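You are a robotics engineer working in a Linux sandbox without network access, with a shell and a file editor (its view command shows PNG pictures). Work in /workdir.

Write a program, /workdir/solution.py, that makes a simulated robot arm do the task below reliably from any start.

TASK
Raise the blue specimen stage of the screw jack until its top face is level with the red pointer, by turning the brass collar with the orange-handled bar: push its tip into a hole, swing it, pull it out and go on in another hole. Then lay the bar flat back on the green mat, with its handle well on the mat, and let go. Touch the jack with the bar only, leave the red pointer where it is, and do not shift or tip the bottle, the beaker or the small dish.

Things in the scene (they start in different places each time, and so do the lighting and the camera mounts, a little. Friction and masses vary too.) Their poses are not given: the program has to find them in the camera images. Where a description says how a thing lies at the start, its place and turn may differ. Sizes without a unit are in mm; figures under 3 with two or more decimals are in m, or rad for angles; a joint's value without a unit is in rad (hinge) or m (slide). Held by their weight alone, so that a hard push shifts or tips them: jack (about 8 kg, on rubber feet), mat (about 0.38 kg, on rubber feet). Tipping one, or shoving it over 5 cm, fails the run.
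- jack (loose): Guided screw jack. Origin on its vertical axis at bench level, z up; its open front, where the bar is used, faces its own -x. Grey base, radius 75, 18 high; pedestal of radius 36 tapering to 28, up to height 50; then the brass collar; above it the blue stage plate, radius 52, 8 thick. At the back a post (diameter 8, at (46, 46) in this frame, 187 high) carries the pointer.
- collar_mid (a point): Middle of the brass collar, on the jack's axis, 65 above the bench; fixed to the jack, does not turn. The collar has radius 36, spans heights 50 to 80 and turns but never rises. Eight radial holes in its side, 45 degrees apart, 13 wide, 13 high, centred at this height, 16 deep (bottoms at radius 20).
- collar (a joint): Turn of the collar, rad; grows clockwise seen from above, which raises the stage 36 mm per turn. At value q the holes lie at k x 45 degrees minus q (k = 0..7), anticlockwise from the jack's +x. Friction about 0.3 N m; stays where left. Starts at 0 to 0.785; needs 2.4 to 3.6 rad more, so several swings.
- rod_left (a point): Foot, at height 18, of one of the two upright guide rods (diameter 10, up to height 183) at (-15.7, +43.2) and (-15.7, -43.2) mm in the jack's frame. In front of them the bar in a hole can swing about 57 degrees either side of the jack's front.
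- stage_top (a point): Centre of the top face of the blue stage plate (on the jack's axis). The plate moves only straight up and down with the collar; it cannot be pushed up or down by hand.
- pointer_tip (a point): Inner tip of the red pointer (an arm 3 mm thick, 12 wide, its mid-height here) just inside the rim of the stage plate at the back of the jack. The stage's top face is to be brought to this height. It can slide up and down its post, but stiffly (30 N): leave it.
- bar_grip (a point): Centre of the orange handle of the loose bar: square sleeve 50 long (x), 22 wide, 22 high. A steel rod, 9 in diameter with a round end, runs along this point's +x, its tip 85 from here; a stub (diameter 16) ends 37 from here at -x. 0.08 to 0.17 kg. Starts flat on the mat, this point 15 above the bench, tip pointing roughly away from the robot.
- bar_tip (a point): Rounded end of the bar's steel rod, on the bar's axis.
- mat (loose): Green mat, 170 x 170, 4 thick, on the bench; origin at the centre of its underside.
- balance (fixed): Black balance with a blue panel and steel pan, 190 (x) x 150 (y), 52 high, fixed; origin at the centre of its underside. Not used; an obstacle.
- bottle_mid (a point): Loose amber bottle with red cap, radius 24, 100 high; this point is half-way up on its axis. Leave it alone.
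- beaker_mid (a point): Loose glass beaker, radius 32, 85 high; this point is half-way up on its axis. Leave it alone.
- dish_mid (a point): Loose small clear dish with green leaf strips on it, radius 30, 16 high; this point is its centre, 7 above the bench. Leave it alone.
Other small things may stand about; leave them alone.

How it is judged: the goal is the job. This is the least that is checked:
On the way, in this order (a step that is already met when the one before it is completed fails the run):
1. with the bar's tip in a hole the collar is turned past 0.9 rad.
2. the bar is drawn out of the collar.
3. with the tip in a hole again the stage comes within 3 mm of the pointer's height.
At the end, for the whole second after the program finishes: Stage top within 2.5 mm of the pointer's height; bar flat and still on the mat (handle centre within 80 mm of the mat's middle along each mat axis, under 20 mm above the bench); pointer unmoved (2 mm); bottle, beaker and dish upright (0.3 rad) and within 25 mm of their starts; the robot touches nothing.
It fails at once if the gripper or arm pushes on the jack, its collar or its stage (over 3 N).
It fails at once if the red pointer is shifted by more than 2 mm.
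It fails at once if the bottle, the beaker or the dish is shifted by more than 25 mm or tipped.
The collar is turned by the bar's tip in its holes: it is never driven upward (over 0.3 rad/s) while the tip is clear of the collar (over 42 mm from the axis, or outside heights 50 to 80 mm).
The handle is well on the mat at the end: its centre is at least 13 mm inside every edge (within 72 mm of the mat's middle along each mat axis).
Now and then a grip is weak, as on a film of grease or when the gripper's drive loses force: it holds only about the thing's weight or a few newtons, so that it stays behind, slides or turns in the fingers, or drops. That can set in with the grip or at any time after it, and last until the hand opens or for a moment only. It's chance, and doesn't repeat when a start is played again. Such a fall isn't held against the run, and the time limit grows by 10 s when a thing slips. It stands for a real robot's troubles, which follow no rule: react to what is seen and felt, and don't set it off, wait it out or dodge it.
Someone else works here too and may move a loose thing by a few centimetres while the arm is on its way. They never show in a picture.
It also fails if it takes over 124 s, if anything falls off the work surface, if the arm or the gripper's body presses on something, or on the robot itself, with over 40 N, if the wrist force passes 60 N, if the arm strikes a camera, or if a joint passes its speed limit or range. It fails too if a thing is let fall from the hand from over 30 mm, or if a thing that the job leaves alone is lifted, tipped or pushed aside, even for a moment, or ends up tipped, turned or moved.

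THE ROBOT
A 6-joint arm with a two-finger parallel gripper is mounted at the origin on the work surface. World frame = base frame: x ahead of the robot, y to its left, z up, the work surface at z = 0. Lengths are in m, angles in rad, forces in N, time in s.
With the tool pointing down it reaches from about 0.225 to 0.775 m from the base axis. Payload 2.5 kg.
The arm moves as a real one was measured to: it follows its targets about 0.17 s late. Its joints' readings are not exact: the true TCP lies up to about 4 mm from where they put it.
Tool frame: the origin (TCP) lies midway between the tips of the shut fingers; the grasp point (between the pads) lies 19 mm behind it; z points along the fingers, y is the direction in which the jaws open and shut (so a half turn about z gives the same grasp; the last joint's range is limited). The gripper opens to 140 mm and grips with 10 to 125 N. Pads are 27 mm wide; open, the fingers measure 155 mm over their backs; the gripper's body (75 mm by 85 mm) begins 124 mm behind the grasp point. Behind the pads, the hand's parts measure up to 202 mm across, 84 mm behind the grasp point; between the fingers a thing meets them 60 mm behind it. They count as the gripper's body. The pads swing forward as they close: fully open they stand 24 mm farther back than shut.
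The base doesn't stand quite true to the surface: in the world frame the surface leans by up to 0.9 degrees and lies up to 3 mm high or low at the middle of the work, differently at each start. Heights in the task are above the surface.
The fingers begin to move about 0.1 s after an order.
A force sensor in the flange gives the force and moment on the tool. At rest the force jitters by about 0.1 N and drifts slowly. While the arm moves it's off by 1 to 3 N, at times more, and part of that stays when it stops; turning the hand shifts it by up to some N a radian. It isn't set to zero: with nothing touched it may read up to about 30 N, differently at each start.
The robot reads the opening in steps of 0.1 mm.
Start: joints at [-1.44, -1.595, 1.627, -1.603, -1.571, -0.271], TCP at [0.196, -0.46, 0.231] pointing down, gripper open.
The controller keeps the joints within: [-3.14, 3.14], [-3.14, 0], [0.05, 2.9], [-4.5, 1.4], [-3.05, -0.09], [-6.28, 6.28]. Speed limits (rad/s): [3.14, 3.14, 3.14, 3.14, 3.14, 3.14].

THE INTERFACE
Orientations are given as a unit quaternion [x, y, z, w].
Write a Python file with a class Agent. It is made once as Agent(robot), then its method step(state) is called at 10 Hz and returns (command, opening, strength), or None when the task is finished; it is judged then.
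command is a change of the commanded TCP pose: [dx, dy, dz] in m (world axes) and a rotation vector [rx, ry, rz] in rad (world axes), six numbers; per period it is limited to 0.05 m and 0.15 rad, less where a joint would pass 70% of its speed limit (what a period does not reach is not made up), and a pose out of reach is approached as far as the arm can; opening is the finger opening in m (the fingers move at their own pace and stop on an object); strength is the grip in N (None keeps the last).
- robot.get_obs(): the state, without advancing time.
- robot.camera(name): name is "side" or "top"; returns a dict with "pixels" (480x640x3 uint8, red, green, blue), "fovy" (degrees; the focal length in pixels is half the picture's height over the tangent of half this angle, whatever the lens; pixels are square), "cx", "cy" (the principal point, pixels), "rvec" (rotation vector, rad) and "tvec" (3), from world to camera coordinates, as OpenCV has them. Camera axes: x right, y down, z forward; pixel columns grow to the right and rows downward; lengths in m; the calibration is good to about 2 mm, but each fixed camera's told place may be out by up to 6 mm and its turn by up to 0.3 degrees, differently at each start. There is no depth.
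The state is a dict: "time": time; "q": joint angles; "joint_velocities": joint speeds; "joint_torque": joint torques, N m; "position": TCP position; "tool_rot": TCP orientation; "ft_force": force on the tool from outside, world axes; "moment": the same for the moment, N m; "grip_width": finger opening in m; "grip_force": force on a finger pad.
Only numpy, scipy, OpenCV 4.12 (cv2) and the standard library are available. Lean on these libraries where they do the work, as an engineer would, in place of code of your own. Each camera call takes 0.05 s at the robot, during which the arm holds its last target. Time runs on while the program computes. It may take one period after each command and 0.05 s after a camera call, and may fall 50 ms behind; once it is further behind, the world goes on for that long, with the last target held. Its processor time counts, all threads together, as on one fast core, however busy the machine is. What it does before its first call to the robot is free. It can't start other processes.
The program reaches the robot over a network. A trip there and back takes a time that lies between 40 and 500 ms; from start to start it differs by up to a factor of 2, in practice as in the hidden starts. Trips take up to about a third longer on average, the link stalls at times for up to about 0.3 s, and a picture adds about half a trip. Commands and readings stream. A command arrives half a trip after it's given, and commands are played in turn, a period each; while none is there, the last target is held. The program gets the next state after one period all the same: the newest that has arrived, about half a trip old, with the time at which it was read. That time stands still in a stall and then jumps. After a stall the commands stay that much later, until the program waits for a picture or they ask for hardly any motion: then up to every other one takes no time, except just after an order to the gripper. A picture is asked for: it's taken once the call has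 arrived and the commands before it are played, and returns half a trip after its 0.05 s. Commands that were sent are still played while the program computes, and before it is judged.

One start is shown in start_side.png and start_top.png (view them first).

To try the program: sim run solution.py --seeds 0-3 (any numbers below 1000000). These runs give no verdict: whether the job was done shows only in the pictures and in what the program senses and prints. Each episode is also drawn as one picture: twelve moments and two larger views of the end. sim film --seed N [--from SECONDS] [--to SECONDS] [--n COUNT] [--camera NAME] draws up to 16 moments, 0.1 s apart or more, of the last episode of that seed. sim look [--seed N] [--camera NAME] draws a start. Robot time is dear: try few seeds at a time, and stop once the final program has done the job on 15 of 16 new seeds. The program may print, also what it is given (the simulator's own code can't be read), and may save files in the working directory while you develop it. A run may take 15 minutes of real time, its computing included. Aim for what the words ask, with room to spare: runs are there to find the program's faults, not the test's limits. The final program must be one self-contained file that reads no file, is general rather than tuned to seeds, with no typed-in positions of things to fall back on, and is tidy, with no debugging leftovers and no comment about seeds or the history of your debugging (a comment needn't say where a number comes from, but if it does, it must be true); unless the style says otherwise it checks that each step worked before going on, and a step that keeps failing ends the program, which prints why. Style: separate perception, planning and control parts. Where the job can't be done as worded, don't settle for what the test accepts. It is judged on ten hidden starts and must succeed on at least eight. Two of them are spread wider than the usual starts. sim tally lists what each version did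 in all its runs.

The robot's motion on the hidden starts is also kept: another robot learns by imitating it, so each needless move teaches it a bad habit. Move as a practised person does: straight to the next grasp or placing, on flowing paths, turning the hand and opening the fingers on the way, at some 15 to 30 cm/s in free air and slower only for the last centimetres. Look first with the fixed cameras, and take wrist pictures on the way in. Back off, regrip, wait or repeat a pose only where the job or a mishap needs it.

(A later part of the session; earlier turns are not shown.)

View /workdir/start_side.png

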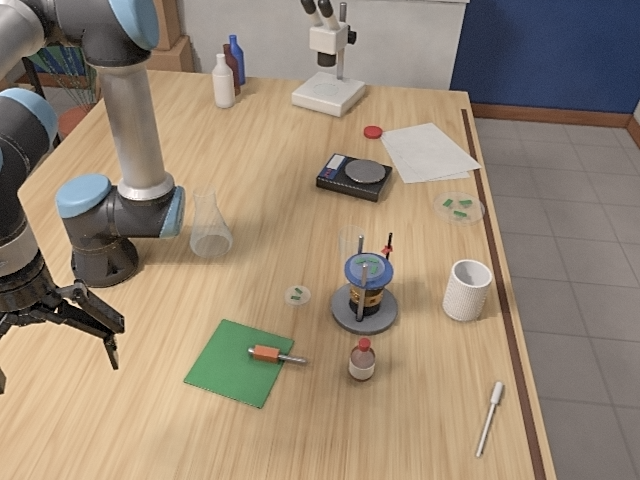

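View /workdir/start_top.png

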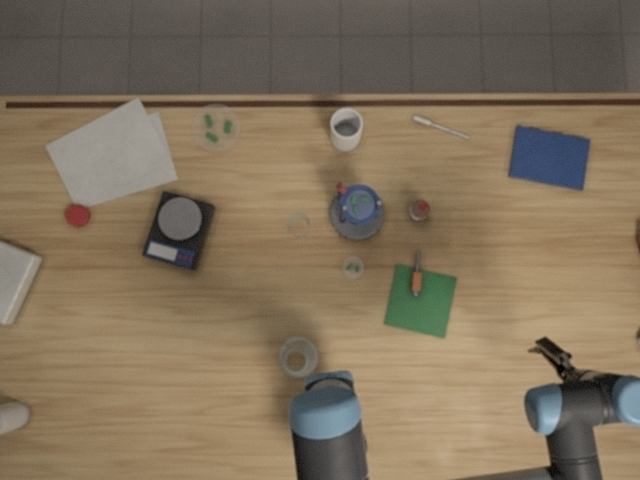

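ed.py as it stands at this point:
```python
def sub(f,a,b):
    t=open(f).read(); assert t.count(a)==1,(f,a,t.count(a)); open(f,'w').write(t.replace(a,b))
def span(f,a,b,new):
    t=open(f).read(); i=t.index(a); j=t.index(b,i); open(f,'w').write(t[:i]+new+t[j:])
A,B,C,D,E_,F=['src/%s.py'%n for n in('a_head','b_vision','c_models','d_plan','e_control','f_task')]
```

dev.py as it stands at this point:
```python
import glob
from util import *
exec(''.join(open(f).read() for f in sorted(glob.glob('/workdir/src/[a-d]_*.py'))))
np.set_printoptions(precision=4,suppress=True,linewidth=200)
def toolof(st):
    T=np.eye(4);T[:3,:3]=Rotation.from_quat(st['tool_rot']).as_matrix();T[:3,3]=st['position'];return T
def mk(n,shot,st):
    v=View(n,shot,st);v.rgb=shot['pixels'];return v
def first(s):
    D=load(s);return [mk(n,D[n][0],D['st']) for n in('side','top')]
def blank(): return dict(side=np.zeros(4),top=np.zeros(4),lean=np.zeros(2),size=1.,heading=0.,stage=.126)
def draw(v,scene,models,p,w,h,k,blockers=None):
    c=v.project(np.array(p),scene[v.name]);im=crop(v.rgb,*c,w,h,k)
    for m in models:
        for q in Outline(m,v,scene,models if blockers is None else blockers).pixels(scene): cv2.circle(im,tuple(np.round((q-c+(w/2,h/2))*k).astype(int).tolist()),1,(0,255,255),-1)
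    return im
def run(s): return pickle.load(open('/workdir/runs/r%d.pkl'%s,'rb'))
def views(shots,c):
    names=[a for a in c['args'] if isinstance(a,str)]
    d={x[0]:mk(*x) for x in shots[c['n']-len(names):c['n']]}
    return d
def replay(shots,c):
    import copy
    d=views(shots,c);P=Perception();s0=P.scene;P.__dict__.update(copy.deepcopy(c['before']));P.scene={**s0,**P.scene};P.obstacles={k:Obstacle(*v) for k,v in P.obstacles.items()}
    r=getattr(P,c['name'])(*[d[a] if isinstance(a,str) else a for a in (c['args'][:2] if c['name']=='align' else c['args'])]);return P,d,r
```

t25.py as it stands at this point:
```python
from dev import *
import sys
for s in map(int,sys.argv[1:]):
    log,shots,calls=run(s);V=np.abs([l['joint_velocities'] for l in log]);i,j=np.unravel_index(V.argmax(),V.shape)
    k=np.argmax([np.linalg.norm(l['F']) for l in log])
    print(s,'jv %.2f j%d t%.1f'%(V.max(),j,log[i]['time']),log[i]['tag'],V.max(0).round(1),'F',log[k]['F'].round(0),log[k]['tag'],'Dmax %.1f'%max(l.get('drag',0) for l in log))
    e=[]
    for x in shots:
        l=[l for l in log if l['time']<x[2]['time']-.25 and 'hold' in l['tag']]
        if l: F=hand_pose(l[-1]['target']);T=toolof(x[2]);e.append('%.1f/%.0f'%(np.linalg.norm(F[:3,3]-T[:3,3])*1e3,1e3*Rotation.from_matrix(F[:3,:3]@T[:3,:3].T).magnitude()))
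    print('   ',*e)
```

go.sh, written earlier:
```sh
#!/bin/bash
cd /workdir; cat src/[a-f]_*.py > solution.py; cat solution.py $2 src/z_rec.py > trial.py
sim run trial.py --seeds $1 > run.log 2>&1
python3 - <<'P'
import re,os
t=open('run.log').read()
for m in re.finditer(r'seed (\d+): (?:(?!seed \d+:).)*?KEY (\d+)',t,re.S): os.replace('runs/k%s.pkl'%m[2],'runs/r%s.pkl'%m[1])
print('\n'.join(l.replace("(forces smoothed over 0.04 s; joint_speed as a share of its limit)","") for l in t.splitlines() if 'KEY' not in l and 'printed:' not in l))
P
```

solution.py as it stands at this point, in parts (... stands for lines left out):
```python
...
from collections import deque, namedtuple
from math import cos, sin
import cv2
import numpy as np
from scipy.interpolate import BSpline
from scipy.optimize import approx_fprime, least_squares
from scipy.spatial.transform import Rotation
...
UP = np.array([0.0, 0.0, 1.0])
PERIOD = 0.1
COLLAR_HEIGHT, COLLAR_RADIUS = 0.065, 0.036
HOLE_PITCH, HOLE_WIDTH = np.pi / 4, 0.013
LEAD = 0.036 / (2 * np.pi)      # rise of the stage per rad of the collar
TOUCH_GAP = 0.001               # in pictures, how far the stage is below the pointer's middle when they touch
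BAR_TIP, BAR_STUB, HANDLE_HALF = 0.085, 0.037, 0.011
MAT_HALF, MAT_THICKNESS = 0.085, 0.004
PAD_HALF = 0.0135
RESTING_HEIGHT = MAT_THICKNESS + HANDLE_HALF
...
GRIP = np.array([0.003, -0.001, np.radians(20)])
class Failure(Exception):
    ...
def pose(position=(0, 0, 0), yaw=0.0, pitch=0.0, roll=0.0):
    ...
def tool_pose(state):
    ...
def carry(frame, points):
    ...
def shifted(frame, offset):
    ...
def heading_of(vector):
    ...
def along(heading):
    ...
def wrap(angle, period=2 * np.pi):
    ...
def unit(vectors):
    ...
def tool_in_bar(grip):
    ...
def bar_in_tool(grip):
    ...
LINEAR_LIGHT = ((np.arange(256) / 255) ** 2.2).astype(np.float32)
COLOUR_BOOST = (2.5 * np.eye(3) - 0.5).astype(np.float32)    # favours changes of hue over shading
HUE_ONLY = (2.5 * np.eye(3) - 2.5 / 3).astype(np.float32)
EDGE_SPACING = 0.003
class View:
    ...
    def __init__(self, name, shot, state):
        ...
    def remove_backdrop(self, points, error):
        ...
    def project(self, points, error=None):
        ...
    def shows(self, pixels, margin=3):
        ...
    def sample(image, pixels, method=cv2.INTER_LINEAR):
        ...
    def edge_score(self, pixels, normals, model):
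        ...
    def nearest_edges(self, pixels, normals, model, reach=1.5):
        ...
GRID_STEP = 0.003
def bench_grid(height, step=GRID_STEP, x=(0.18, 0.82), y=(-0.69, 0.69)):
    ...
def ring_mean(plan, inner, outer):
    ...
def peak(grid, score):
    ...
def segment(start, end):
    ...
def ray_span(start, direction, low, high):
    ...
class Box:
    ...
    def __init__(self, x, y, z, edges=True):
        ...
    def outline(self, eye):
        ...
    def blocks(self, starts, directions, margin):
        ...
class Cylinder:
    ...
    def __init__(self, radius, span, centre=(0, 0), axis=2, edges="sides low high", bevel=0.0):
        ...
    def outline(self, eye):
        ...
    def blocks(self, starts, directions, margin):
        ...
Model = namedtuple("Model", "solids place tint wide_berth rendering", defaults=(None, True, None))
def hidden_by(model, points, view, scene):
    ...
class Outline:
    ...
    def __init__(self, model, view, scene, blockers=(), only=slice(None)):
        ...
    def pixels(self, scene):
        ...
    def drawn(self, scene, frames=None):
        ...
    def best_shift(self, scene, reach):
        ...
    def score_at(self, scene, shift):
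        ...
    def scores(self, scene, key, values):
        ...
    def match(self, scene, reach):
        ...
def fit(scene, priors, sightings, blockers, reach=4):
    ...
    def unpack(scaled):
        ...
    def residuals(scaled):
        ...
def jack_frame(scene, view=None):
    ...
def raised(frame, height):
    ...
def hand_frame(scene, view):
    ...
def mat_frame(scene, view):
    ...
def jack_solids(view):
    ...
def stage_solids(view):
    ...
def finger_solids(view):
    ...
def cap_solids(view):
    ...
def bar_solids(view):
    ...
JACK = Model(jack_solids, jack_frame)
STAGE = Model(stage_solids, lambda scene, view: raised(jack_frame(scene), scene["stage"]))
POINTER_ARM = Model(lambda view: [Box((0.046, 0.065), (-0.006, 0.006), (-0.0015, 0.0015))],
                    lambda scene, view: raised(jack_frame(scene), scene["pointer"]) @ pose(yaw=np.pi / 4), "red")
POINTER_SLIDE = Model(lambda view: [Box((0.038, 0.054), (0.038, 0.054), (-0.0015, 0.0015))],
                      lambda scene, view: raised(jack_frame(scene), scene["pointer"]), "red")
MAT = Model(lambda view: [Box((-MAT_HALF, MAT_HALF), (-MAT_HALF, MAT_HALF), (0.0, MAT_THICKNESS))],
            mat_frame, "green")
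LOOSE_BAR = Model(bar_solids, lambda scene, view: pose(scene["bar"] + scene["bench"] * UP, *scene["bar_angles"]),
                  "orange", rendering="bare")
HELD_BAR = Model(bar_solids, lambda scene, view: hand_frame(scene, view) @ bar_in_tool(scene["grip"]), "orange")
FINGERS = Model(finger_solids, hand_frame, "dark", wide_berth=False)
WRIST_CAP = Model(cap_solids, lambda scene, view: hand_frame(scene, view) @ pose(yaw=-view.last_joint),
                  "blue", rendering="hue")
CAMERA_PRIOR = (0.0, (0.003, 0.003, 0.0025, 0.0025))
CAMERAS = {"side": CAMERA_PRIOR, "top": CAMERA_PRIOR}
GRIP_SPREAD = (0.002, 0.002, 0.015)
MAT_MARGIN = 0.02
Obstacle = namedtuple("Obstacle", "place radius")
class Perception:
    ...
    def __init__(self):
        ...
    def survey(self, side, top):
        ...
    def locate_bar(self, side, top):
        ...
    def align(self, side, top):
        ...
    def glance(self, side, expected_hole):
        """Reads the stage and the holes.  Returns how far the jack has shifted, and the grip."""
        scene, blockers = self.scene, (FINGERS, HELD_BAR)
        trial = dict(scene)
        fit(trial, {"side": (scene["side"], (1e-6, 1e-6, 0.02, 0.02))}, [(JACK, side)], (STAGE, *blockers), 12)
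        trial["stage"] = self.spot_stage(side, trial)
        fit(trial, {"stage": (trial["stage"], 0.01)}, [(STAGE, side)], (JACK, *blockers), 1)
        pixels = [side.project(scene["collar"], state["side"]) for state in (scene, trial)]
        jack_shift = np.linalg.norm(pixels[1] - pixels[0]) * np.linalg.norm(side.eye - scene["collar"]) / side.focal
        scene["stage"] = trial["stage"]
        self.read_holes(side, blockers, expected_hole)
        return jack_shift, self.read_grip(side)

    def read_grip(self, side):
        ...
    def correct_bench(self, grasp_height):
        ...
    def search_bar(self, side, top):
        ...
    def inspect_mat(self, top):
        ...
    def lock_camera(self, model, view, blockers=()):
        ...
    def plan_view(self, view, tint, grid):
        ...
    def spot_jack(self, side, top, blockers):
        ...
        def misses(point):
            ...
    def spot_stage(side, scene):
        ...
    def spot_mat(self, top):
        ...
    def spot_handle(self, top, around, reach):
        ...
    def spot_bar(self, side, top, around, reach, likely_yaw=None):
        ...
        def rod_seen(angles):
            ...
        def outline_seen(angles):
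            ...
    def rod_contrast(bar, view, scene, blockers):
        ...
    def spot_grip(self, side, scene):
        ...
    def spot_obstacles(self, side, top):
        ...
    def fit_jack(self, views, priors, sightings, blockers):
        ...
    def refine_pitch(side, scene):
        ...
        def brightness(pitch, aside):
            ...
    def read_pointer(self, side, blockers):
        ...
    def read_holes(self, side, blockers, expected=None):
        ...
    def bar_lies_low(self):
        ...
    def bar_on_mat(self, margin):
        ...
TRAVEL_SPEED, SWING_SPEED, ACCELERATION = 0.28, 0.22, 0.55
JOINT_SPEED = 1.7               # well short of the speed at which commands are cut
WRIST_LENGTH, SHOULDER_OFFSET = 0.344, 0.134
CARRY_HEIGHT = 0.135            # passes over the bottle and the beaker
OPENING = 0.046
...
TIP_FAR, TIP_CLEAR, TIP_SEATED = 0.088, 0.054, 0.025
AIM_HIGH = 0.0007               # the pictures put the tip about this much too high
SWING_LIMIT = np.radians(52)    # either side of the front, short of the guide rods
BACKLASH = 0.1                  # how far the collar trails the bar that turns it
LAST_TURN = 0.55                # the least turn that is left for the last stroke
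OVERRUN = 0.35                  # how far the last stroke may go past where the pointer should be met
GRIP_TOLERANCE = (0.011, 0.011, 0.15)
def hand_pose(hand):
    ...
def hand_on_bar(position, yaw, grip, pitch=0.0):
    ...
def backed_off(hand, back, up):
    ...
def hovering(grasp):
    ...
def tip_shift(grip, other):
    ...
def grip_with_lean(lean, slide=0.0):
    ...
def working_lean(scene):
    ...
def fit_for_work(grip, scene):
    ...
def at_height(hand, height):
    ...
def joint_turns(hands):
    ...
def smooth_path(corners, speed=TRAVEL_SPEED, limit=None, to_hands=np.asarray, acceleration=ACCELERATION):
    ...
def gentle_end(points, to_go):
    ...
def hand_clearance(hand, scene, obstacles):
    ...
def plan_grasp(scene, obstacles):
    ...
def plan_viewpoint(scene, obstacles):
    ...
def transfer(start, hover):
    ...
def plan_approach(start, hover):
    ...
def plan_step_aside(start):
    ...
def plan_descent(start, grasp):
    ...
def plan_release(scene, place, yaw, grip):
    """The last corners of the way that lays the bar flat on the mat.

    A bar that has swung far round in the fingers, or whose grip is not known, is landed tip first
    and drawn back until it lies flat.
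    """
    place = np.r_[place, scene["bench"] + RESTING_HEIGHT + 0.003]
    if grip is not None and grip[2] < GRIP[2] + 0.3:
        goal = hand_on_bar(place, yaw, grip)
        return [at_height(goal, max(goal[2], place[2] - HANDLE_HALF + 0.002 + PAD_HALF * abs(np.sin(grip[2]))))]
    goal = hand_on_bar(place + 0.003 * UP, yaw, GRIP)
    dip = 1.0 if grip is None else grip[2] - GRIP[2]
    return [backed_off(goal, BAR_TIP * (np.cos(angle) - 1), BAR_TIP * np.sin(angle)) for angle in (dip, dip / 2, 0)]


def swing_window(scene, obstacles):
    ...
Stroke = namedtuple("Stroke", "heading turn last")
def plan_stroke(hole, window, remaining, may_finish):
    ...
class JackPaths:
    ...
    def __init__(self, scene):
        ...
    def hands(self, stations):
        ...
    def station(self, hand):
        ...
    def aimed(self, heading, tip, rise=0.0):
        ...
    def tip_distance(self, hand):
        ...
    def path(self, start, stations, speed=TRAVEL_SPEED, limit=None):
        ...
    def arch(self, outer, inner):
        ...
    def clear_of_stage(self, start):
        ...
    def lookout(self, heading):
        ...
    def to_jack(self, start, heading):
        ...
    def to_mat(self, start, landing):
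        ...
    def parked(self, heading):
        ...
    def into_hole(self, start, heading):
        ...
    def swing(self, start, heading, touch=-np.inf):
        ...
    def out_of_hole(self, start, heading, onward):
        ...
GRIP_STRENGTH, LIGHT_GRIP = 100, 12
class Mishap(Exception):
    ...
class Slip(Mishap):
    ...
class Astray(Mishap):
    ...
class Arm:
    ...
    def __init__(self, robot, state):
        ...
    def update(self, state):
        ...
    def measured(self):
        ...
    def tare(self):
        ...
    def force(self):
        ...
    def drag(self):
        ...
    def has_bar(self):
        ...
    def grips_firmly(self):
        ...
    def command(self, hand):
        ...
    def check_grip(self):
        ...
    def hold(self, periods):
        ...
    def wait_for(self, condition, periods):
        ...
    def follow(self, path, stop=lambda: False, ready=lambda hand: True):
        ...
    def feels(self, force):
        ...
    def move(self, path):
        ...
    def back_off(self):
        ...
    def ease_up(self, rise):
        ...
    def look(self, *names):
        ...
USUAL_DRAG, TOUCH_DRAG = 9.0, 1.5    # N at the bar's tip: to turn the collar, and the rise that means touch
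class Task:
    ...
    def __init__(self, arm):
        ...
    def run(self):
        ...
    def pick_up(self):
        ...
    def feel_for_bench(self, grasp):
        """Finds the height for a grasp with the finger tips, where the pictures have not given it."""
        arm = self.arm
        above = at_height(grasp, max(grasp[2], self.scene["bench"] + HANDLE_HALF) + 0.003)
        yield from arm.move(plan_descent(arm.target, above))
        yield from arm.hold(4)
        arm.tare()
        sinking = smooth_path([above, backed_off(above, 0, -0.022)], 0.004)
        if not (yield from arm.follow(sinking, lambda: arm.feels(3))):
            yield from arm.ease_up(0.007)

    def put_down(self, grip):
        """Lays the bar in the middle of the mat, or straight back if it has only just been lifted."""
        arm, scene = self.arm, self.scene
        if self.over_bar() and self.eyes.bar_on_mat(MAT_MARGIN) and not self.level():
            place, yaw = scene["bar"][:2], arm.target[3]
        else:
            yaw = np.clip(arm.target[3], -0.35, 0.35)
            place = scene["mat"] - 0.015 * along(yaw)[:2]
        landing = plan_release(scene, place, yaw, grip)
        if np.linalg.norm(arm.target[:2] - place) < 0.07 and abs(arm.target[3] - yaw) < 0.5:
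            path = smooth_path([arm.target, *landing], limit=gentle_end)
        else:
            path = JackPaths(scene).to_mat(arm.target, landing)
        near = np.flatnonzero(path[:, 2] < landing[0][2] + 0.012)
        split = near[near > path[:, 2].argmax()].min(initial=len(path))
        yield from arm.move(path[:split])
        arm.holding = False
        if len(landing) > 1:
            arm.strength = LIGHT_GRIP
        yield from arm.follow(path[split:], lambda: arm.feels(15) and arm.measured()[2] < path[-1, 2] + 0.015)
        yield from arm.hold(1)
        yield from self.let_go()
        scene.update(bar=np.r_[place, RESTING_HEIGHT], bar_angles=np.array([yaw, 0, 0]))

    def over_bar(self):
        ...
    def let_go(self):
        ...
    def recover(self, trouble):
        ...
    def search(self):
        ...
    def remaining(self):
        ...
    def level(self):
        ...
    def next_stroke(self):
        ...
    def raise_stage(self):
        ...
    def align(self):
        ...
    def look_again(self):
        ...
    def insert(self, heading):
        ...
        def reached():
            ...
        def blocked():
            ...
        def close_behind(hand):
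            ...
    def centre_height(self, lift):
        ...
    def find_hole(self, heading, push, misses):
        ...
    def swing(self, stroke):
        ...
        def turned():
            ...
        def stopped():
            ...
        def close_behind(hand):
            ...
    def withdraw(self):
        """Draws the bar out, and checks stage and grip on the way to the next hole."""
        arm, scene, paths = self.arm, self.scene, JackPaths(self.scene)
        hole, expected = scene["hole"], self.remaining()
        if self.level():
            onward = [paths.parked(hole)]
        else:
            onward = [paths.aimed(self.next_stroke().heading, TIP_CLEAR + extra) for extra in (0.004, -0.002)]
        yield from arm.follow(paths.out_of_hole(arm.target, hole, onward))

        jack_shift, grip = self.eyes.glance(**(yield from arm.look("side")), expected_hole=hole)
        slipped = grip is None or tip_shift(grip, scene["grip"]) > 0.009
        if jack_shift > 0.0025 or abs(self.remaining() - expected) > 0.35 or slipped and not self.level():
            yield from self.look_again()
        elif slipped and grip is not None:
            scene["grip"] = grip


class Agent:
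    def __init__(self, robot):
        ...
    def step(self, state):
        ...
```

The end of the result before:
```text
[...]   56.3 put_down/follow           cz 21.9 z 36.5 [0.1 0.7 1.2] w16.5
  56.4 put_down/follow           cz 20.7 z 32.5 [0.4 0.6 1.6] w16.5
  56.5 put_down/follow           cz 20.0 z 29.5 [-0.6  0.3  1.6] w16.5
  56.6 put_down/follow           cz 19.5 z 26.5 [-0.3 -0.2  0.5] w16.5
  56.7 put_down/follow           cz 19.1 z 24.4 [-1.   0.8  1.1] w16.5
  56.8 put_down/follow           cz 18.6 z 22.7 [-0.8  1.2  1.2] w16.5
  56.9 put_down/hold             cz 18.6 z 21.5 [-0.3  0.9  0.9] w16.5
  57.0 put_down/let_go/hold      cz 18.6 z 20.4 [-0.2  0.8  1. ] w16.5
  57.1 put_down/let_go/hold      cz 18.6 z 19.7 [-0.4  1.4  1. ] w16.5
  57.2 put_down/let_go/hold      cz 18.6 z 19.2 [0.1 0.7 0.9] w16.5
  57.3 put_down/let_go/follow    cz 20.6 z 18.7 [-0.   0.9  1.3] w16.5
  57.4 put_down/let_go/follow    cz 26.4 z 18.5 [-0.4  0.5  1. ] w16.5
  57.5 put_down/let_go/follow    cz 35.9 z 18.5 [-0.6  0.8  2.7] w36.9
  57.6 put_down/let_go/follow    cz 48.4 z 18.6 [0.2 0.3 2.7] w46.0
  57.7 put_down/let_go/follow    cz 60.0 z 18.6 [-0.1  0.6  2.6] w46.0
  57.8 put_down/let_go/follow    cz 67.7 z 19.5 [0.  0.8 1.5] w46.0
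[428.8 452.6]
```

```bash
cd /workdir && python3 - <<'P'
from ed import *
sub(F,"""        sinking = smooth_path([above, backed_off(above, 0, -0.022)], 0.004)
        if not (yield from arm.follow(sinking, lambda: arm.feels(3))):
            yield from arm.ease_up(0.007)
""","""        sinking = smooth_path([above, backed_off(above, 0, -0.022)], 0.003)
        if not (yield from arm.follow(sinking, lambda: arm.feels(3), lambda hand: hand[2] > arm.measured()[2] - 0.001)):
            yield from arm.ease_up(0.009)
""")
sub(F,"""        arm.holding = False
        if len(landing) > 1:
            arm.strength = LIGHT_GRIP
""","""        arm.holding, arm.strength = False, LIGHT_GRIP    # so that the bar can settle flat
""")
sub(D,"""RESTING_HEIGHT + 0.003]
    if grip is not None and grip[2] < GRIP[2] + 0.3:""","""RESTING_HEIGHT + 0.0045]
    if grip is not None and grip[2] < GRIP[2] + 0.3:""")
sub(D,"goal = hand_on_bar(place + 0.003 * UP, yaw, GRIP)","goal = hand_on_bar(place + 0.0015 * UP, yaw, GRIP)")
sub(C,"""        return jack_shift, self.read_grip(side)
""","""        grip = self.read_grip(side)
        if self.rod_contrast(HELD_BAR, side, scene, (FINGERS, STAGE)) > 0.4:
            # The rod is still on its line, so the bar can only have slid along it.
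            grip = scene["grip"] if grip is None else np.r_[grip[0], scene["grip"][1:]]
        return jack_shift, grip
""")
P
python3 - <<'P'
from dev import *
np.set_printoptions(precision=1)
for s in (12,13,14,18,22,23,24,25,26,27,28):
    log,shots,calls=run(s)
    for c in calls:
        if c['name']=='glance':
            try:
                P,d,r=replay(shots,c)
            except Exception as e: print(s,'ERR',e);continue
            sc=P.scene
            con=[P.rod_contrast(HELD_BAR,d['side'],{**sc,'grip':sc['grip']+(0,0,p)},(FINGERS,STAGE)) for p in (0,-.2,.2,.4)]
            print(s,'shift %.1f'%(r[0]*1e3),None if r[1] is None else '%.1f'%(tip_shift(r[1],sc['grip'])*1e3),np.round(con,2).tolist())
P
```

```text
12 shift 0.1 4.0 [1.0499999523162842, 0.8799999952316284, 0.6499999761581421, 0.27000001072883606]
12 shift 0.2 1.1 [1.4299999475479126, 1.3799999952316284, 0.4699999988079071, 0.11999999731779099]
12 shift 0.1 0.6 [0.8100000023841858, 0.699999988079071, 0.49000000953674316, 0.05999999865889549]
13 shift 0.1 0.5 [1.8600000143051147, 1.309999942779541, 1.4900000095367432, 0.05999999865889549]
13 shift 0.1 1.1 [1.7599999904632568, 1.5199999809265137, 1.440000057220459, 0.07000000029802322]
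14 shift 0.1 0.4 [2.5299999713897705, 3.0299999713897705, 1.9299999475479126, 0.10999999940395355]
14 shift 0.1 1.3 [2.059999942779541, 1.9700000286102295, 0.1599999964237213, 0.11999999731779099]
18 shift 0.3 1.1 [0.6800000071525574, 0.5199999809265137, 0.5099999904632568, 0.10000000149011612]
18 shift 0.1 0.4 [0.8199999928474426, 0.6600000262260437, 0.7099999785423279, 0.09000000357627869]
22 shift 0.1 2.1 [1.899999976158142, 1.2699999809265137, 1.5700000524520874, 0.11999999731779099]
22 shift 0.1 2.1 [1.9199999570846558, 1.340000033378601, 1.559999942779541, 0.10999999940395355]
22 shift 0.1 0.3 [0.5699999928474426, 0.12999999523162842, 0.5199999809265137, 0.20999999344348907]
22 shift 0.1 3.4 [1.5499999523162842, 0.6399999856948853, 1.1399999856948853, 0.07999999821186066]
23 shift 0.1 0.7 [3.8399999141693115, 3.549999952316284, 2.859999895095825, 0.8899999856948853]
23 shift 0.0 0.0 [2.799999952316284, 2.2699999809265137, 0.33000001311302185, 0.25999999046325684]
23 shift 0.0 1.0 [1.0199999809265137, 0.8199999928474426, 0.699999988079071, 0.14000000059604645]
24 shift 0.1 1.4 [1.940000057220459, 0.7099999785423279, 1.3300000429153442, 0.27000001072883606]
24 shift 0.1 1.3 [2.0299999713897705, 0.8399999737739563, 1.6299999952316284, 0.36000001430511475]
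24 shift 0.1 1.0 [2.130000114440918, 0.8500000238418579, 1.6799999475479126, 0.09000000357627869]
25 shift 0.3 3.5 [1.85, 2.0, 1.03, 0.2]
25 shift 0.2 1.2 [1.0800000429153442, 1.399999976158142, 0.8100000023841858, 0.20000000298023224]
25 shift 0.1 1.2 [1.399999976158142, 1.3899999856948853, 0.36000001430511475, 0.029999999329447746]
26 shift 0.4 8.3 [0.75, 0.550000011920929, 0.6800000071525574, 0.4300000071525574]
26 shift 0.6 1.5 [0.949999988079071, 0.23000000417232513, 0.8600000143051147, 0.09000000357627869]
26 shift 0.5 0.8 [1.149999976158142, 1.0, 1.0299999713897705, 0.10000000149011612]
27 shift 0.1 0.0 [3.4700000286102295, 3.2200000286102295, 3.240000009536743, 0.10999999940395355]
27 shift 0.0 2.4 [1.850000023841858, 1.440000057220459, 0.14000000059604645, 0.17000000178813934]
28 shift 0.1 1.3 [3.1600000858306885, 3.0199999809265137, 1.7300000190734863, 0.25]
28 shift 0.1 0.4 [2.5, 2.450000047683716, 0.27000001072883606, 0.029999999329447746]
28 shift 0.1 1.6 [0.3799999952316284, 0.23000000417232513, 0.12999999523162842, 0.03999999910593033]
```

```bash
cd /workdir && python3 - <<'P'
from dev import *
np.set_printoptions(precision=1)
for s in (12,13,14,18,22,23,24,25,26,27,28):
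    log,shots,calls=run(s)
    for c in calls:
        if c['name']=='glance':
            P,d,r=replay(shots,c)
            sc=P.scene;g=P.read_grip(d['side'])
            t=dict(sc);Perception.refine_pitch(d['side'],t)
            print(s,None if g is None else ('%.1f'%(tip_shift(g,sc['grip'])*1e3),(g-sc['grip'])*[1e3,1e3,57.3]),'refine %.1f'%((t['grip'][2]-sc['grip'][2])*57.3))
P
```

```text
12 ('10.6', array([ 4. , -0.5, -7. ])) refine -0.7
12 ('2.4', array([-1.1,  0.4, -1.9])) refine -0.2
12 ('1.9', array([ 0.6,  0.1, -1.4])) refine -1.4
13 ('0.5', array([-0.5,  0.6, -0.5])) refine -0.2
13 ('1.6', array([-1.1,  0.5, -1.1])) refine -3.0
14 ('1.1', array([-0.4,  0.2,  0.6])) refine 2.8
14 ('1.2', array([-1.3, -2.3,  1.3])) refine 0.0
18 ('2.8', array([1.1, 0.6, 1.3])) refine 1.1
18 ('2.0', array([-0.4,  0.4,  1. ])) refine 0.5
22 ('6.4', array([-2.1, -3.2, -2. ])) refine 2.3
22 ('5.7', array([-2.1, -3.6, -1.2])) refine 2.3
22 ('0.4', array([-0.3, -1.4,  0.9])) refine -0.2
22 ('3.4', array([-3.4, -1.4,  0.7])) refine -0.7
23 ('0.6', array([-0.7,  2.4, -1.6])) refine 1.8
23 ('0.9', array([ 0. , -0.8,  1.2])) refine -1.6
23 ('2.4', array([-1. , -2.1, -0. ])) refine -3.4
24 ('3.1', array([ 1.4, -0.6,  2.4])) refine 0.7
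24 ('1.5', array([ 1.3, -1.2,  1.5])) refine -0.2
24 ('1.3', array([-1. , -1.3,  1.4])) refine -1.1
25 ('4.3', array([-3.5, -2.7,  0.1])) refine 3.4
25 ('2.0', array([-1.2,  2.7, -0.7])) refine 2.5
25 ('1.2', array([-1.2,  0.5, -0.2])) refine 1.1
26 ('10.9', array([-8.3, -0. , -4.7])) refine 1.6
26 ('2.8', array([1.5, 1. , 1. ])) refine -0.5
26 ('0.8', array([-0.8,  1.8, -1.1])) refine 0.5
27 None refine 4.8
27 ('3.8', array([-2.4, -1.4, -1.1])) refine -3.0
28 ('5.7', array([ 1.3,  1.1, -4.4])) refine 1.8
28 ('5.4', array([ 0.4, -0.2, -3.5])) refine 0.7
28 ('1.6', array([-0.9, -0.7, -0.5])) refine -0.7
```

```bash
cd /workdir && python3 - <<'P'
from ed import *
span(C,"        if self.rod_contrast(HELD_BAR, side, scene, (FINGERS, STAGE)) > 0.4:","        return jack_shift, grip",
"""        if grip is None and self.rod_contrast(HELD_BAR, side, scene, (FINGERS, STAGE)) > 0.4:
            grip = scene["grip"]    # the handle is hidden, but the rod is in its place
""")
sub(F,"""tip_shift(grip, scene["grip"]) > 0.009""","""tip_shift(grip, scene["grip"]) > 0.012""")
P
./go.sh 29-30; python3 t25.py 29 30; awk 'length>120' solution.py; python3 -m pyflakes solution.py
```

```text
seed 29: ran (39.52 s, 2.65 s of it while the program computed)
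  peaks : {'wrist_N': 13.41, 'joint_speed': 0.51}
    locate True True bench 0.0088 [ 0.5038 -0.2399  0.015 ] [ 0.0021  0.0067 -0.    ] -0.82
    align True [0.0041 0.0002 0.3629] [0.6088 0.0862 0.0635] rem 2.96 ['bottle']
    glance 0.2 [0.0037 0.0012 0.379 ] rem 1.47 exp 1.53 hole -0.022
    glance 0.2 [0.0054 0.0023 0.3667] rem 0.55 exp 0.55 hole 0.009
    glance 0.2 [0.0001 0.0049 0.2666] rem -0.08 exp -0.05 hole 0.017
    inspect_mat True [ 0.5135 -0.2076  0.015 ] [-0.1117  0.      0.    ] [-0.0155  0.0034]
seed 30: ran (5.3 s, 2.83 s of it while the program computed)
  peaks : {'wrist_N': 0.03, 'joint_speed': 0.0}
    Stopped: the mat is not in sight
seed 29 drawn, picture: /workdir/pics/film_52_29.png
seed 30 drawn, picture: /workdir/pics/film_52_30.png
2 run
29 jv 1.59 j5 t18.8 raise_stage/withdraw/follow [0.7 0.5 0.6 0.8 0.6 1.6] F [ -0. -13.  -2.] raise_stage/withdraw/follow Dmax 12.8
    0.0/0 0.0/0 0.2/0 0.0/0 0.4/2 0.2/0 0.2/1 0.3/1 0.2/0 0.2/0
30 jv 0.00 j3 t0.1  [0. 0. 0. 0. 0. 0.] F [0. 0. 0.] look/hold Dmax 0.0
    0.0/0 0.0/0
```

```bash
cd /workdir && python3 - <<'P'
from dev import *
log,shots,calls=run(30)
v={x[0]:mk(*x) for x in shots}
top=v['top'];P=Perception()
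grid=bench_grid(0.004);g=P.plan_view(top,'green',grid)
green=(g>0.5).astype(np.uint8)
count,labels,stats,_=cv2.connectedComponentsWithStats(green)
patch=grid[labels==1+stats[1:,4].argmax(),:2];print(cv2.minAreaRect(patch.astype(np.float32)),stats)
im=np.vstack([np.hstack([v['side'].rgb,top.rgb]),np.hstack([np.repeat((x.tints['green']*255).astype(np.uint8)[...,None],3,2) for x in (v['side'],top)])])
cv2.imwrite('z.png',im[...,::-1])
P
```

View /workdir/z.png

```text
((0.4170317053794861, -0.4175552725791931), (0.15762858092784882, 0.1530930995941162), 3.2704949378967285) [[    0     0   460   214 97054]
 [   64    52    54    53  1366]
 [  199   118     3     4     9]
 [  200   127     3     4     9]
 [  190   129     2     1     2]]
```

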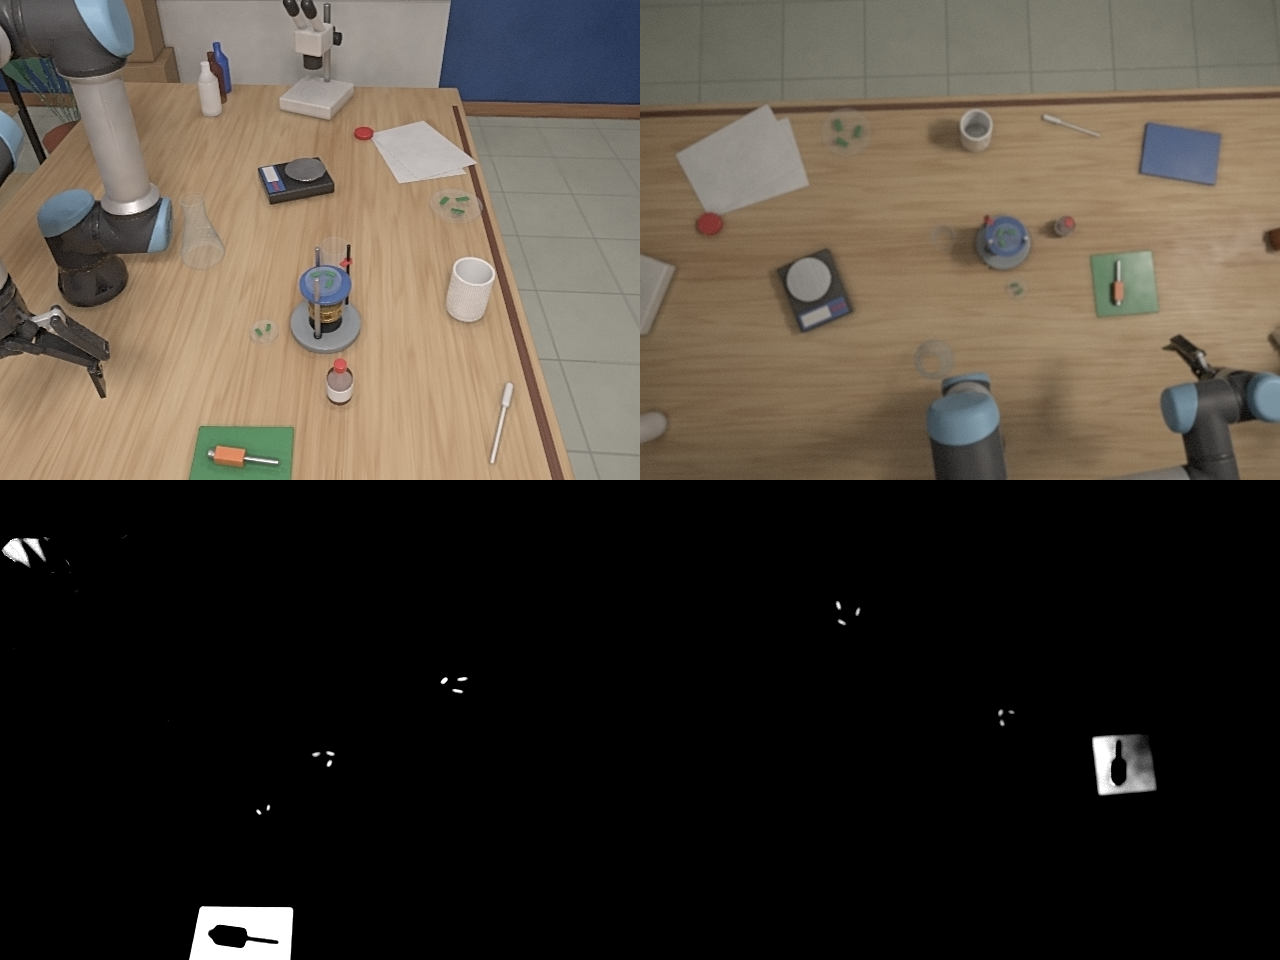

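```bash
cd /workdir && cat util.py; ls; ls data 2>/dev/null | head -80; ls runs
```

```text
import pickle,cv2,numpy as np
def load(s): return pickle.load(open('data/s%d.pkl'%s,'rb'))
def grid(ims,c):
    ims=list(ims)
    while len(ims)%c: ims.append(ims[0]*0)
    return np.vstack([np.hstack(ims[i:i+c]) for i in range(0,len(ims),c)])
def save(f,im): cv2.imwrite(f,np.ascontiguousarray(im[...,::-1]))
def crop(im,u,v,w,h,k,interp=cv2.INTER_CUBIC):
    M=np.array([[k,0,-k*(u-w/2)],[0,k,-k*(v-h/2)]],float)
    return cv2.warpAffine(im,M,(int(w*k),int(h*k)),flags=interp)
X.pkl
all.txt
cap.log
cap.py
data
dev.py
e1.pkl
e1.py
ed.py
f.py
fault.py
ft.sh
go.sh
lg.py
m_side.png
m_top.png
mont.py
ov.py
p1.py
p2.py
per0.py
pics
probe.py
ren.py
run.log
runs
solution.py
src
start_side.png
start_top.png
t1.py
t10.py
t11.py
t12.py
t13.py
t14.py
t15.py
t16.py
t17.py
t18.py
t19.py
t2.py
t20.py
t21.py
t22.py
t23.py
t24.py
t25.py
t26.py
t27.py
t28.py
t29.py
t3.py
t30.py
t31.py
t32.py
t33.py
t34.py
t35.py
t36.py
t37.py
t38.py
t39.py
t4.py
t5.py
t6.py
t7.py
t8.py
t9.py
trial.py
util.py
x1.py
z.png
z.py
z2.png
s0.pkl
s1.pkl
s10.pkl
s11.pkl
s12.pkl
s13.pkl
s14.pkl
s15.pkl
s2.pkl
s3.pkl
s4.pkl
s5.pkl
s6.pkl
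s7.pkl
s8.pkl
s9.pkl
r0.pkl
r1.pkl
r10.pkl
r11.pkl
r12.pkl
r13.pkl
r14.pkl
r15.pkl
r16.pkl
r17.pkl
r18.pkl
r19.pkl
r2.pkl
r20.pkl
r21.pkl
r22.pkl
r23.pkl
r24.pkl
r25.pkl
r26.pkl
r27.pkl
r28.pkl
r29.pkl
r3.pkl
r30.pkl
r4.pkl
r5.pkl
r6.pkl
r7.pkl
r8.pkl
r9.pkl
```

```bash
cd /workdir && cat cap.py; sim look --help; cat > t40.py <<'P'
from dev import *
np.set_printoptions(precision=2)
for s in range(0,31):
    try: shots=run(s)[1]; v={x[0]:mk(*x) for x in shots[:2]}
    except Exception as e: v=dict(zip(('side','top'),first(s)))
    top=v['top'];grid=bench_grid(0.004)
    spots=top.project(bench_grid(0.0,0.02)).reshape(-1,2)
    L=top.sample(top.log,top.project(grid))-np.median(top.sample(top.log,spots),axis=0)
    warm,yel=L[...,0]-L[...,1],L[...,1]-L[...,2]
    g=((-warm>0.15)&(yel>-0.2)).astype(np.uint8)
    n,lab,st,_=cv2.connectedComponentsWithStats(g);m=lab==1+st[1:,4].argmax()
    r=cv2.minAreaRect(grid[m,:2].astype(np.float32))
    e=cv2.erode(m.astype(np.uint8),np.ones((5,5)))>0
    g2=(top.sample(top.tints['green'],top.project(grid))>0.5).astype(np.uint8)
    n,lab,st,_=cv2.connectedComponentsWithStats(g2);r2=cv2.minAreaRect(grid[lab==1+st[1:,4].argmax(),:2].astype(np.float32))
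    ring=(cv2.dilate(m.astype(np.uint8),np.ones((15,15)))>0)&~(cv2.dilate(cv2.morphologyEx(m.astype(np.uint8),cv2.MORPH_CLOSE,np.ones((17,17))),np.ones((7,7)))>0)
    print(s,np.array(r[0]),np.round(np.array(r[1])*1e3),np.round(np.array(r2[1])*1e3),'warm',np.percentile(warm[e],[5,50,95]),'yel',np.percentile(yel[e],[5,50,95]),'ring',np.percentile(warm[ring],[1,50]))
P
python3 t40.py
```

```text
import numpy as np, pickle, time, os
class Agent:
    def __init__(s, robot):
        s.r=robot
    def step(s, st):
        out={'st':st}
        for n in ('side','top'):
            out[n]=[s.r.camera(n) for i in range(1)]
            print(n,out[n][0]["tvec"])
        k=len(os.listdir('/workdir/data'))
        pickle.dump(out,open('/workdir/data/c_%d.pkl'%(abs(out["side"][0]["tvec"][0])*1e8),'wb'))
        return None
usage: sim look [-h] [--seed SEED] [--camera CAMERA]

options:
  -h, --help       show this help message and exit
  --seed SEED
  --camera CAMERA
0 [0.51 0.3 ] [175. 175.] [167. 168.] warm [-0.59 -0.57 -0.44] yel [0.12 0.14 0.16] ring [-0.02  0.01]
1 [ 0.51 -0.23] [172. 173.] [165. 166.] warm [-0.55 -0.51 -0.4 ] yel [0.07 0.1  0.12] ring [-0.01  0.01]
2 [0.42 0.21] [174. 174.] [167. 167.] warm [-0.6  -0.56 -0.41] yel [0.08 0.12 0.14] ring [-0.03 -0.  ]
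3 [ 0.42 -0.31] [174. 175.] [167. 168.] warm [-0.63 -0.61 -0.45] yel [0.11 0.17 0.18] ring [-0.02  0.01]
4 [0.74 0.57] [165. 231.] [167. 168.] warm [-0.17 -0.17 -0.17] yel [-0.19 -0.19 -0.19] ring [-0.06 -0.02]
5 [0.42 0.27] [174. 174.] [167. 167.] warm [-0.57 -0.52 -0.41] yel [0.07 0.12 0.15] ring [-0.02  0.  ]
6 [ 0.47 -0.21] [174. 173.] [165. 165.] warm [-0.49 -0.46 -0.38] yel [0.09 0.11 0.13] ring [-0.02  0.  ]
7 [ 0.41 -0.38] [174. 174.] [168. 168.] warm [-0.64 -0.63 -0.43] yel [0.12 0.14 0.15] ring [-0.03  0.  ]
8 [ 0.56 -0.36] [174. 173.] [167. 167.] warm [-0.62 -0.59 -0.45] yel [0.11 0.17 0.18] ring [0.01 0.03]
9 [ 0.43 -0.46] [176. 175.] [169. 168.] warm [-0.59 -0.55 -0.41] yel [0.1  0.13 0.15] ring [-0.03  0.  ]
10 [ 0.46 -0.42] [173. 172.] [166. 166.] warm [-0.59 -0.55 -0.43] yel [0.06 0.12 0.14] ring [-0.01  0.01]
11 [0.73 0.57] [231. 174.] [167. 166.] warm [-0.17 -0.17 -0.17] yel [-0.14 -0.13 -0.13] ring [-0.05 -0.  ]
12 [0.53 0.43] [175. 174.] [167. 168.] warm [-0.55 -0.51 -0.4 ] yel [0.08 0.12 0.14] ring [0.   0.02]
13 [0.52 0.37] [172. 171.] [163. 161.] warm [-0.45 -0.38 -0.28] yel [-0.06  0.03  0.08] ring [-0.01  0.01]
14 [ 0.47 -0.29] [175. 175.] [168. 168.] warm [-0.58 -0.55 -0.4 ] yel [0.1  0.15 0.16] ring [-0.01  0.01]
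15 [ 0.48 -0.39] [170. 170.] [159. 162.] warm [-0.42 -0.36 -0.29] yel [-0.01  0.05  0.09] ring [-0.02  0.  ]
16 [ 0.39 -0.22] [173. 173.] [166. 165.] warm [-0.49 -0.45 -0.36] yel [0.01 0.07 0.09] ring [-0.02  0.  ]
17 [ 0.51 -0.28] [173. 173.] [166. 166.] warm [-0.56 -0.54 -0.43] yel [0.15 0.17 0.18] ring [-0.    0.01]
18 [0.47 0.37] [176. 175.] [169. 168.] warm [-0.61 -0.59 -0.44] yel [0.1  0.14 0.16] ring [-0.02  0.01]
19 [ 0.54 -0.29] [173. 173.] [165. 164.] warm [-0.49 -0.44 -0.36] yel [-0.    0.05  0.08] ring [-0.03 -0.01]
20 [0.51 0.4 ] [175. 175.] [168. 169.] warm [-0.61 -0.6  -0.43] yel [0.13 0.16 0.17] ring [0.   0.03]
21 [ 0.49 -0.35] [175. 175.] [167. 167.] warm [-0.58 -0.56 -0.44] yel [0.13 0.14 0.16] ring [-0.04  0.01]
22 [0.42 0.27] [174. 174.] [167. 167.] warm [-0.58 -0.56 -0.42] yel [0.13 0.15 0.17] ring [-0.03 -0.  ]
23 [ 0.49 -0.41] [175. 174.] [167. 167.] warm [-0.55 -0.52 -0.38] yel [0.07 0.11 0.13] ring [-0.01  0.01]
24 [ 0.42 -0.25] [174. 173.] [167. 166.] warm [-0.61 -0.54 -0.42] yel [0.14 0.16 0.18] ring [-0.03  0.  ]
25 [0.43 0.27] [168. 168.] [156. 159.] warm [-0.46 -0.42 -0.34] yel [0.07 0.1  0.13] ring [-0.02  0.01]
26 [0.54 0.41] [172. 172.] [165. 165.] warm [-0.56 -0.54 -0.41] yel [0.07 0.12 0.13] ring [-0.01  0.  ]
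27 [0.55 0.25] [176. 174.] [167. 166.] warm [-0.54 -0.53 -0.43] yel [0.1  0.11 0.12] ring [-0.08  0.  ]
28 [0.44 0.45] [173. 173.] [166. 166.] warm [-0.55 -0.52 -0.39] yel [0.06 0.12 0.13] ring [-0.01  0.01]
29 [0.74 0.57] [231. 165.] [168. 167.] warm [-0.17 -0.17 -0.16] yel [-0.14 -0.13 -0.12] ring [-0.09 -0.06]
30 [ 0.42 -0.42] [169. 169.] [158. 153.] warm [-0.37 -0.29 -0.22] yel [-0.11 -0.05  0.01] ring [-0.03  0.  ]
```

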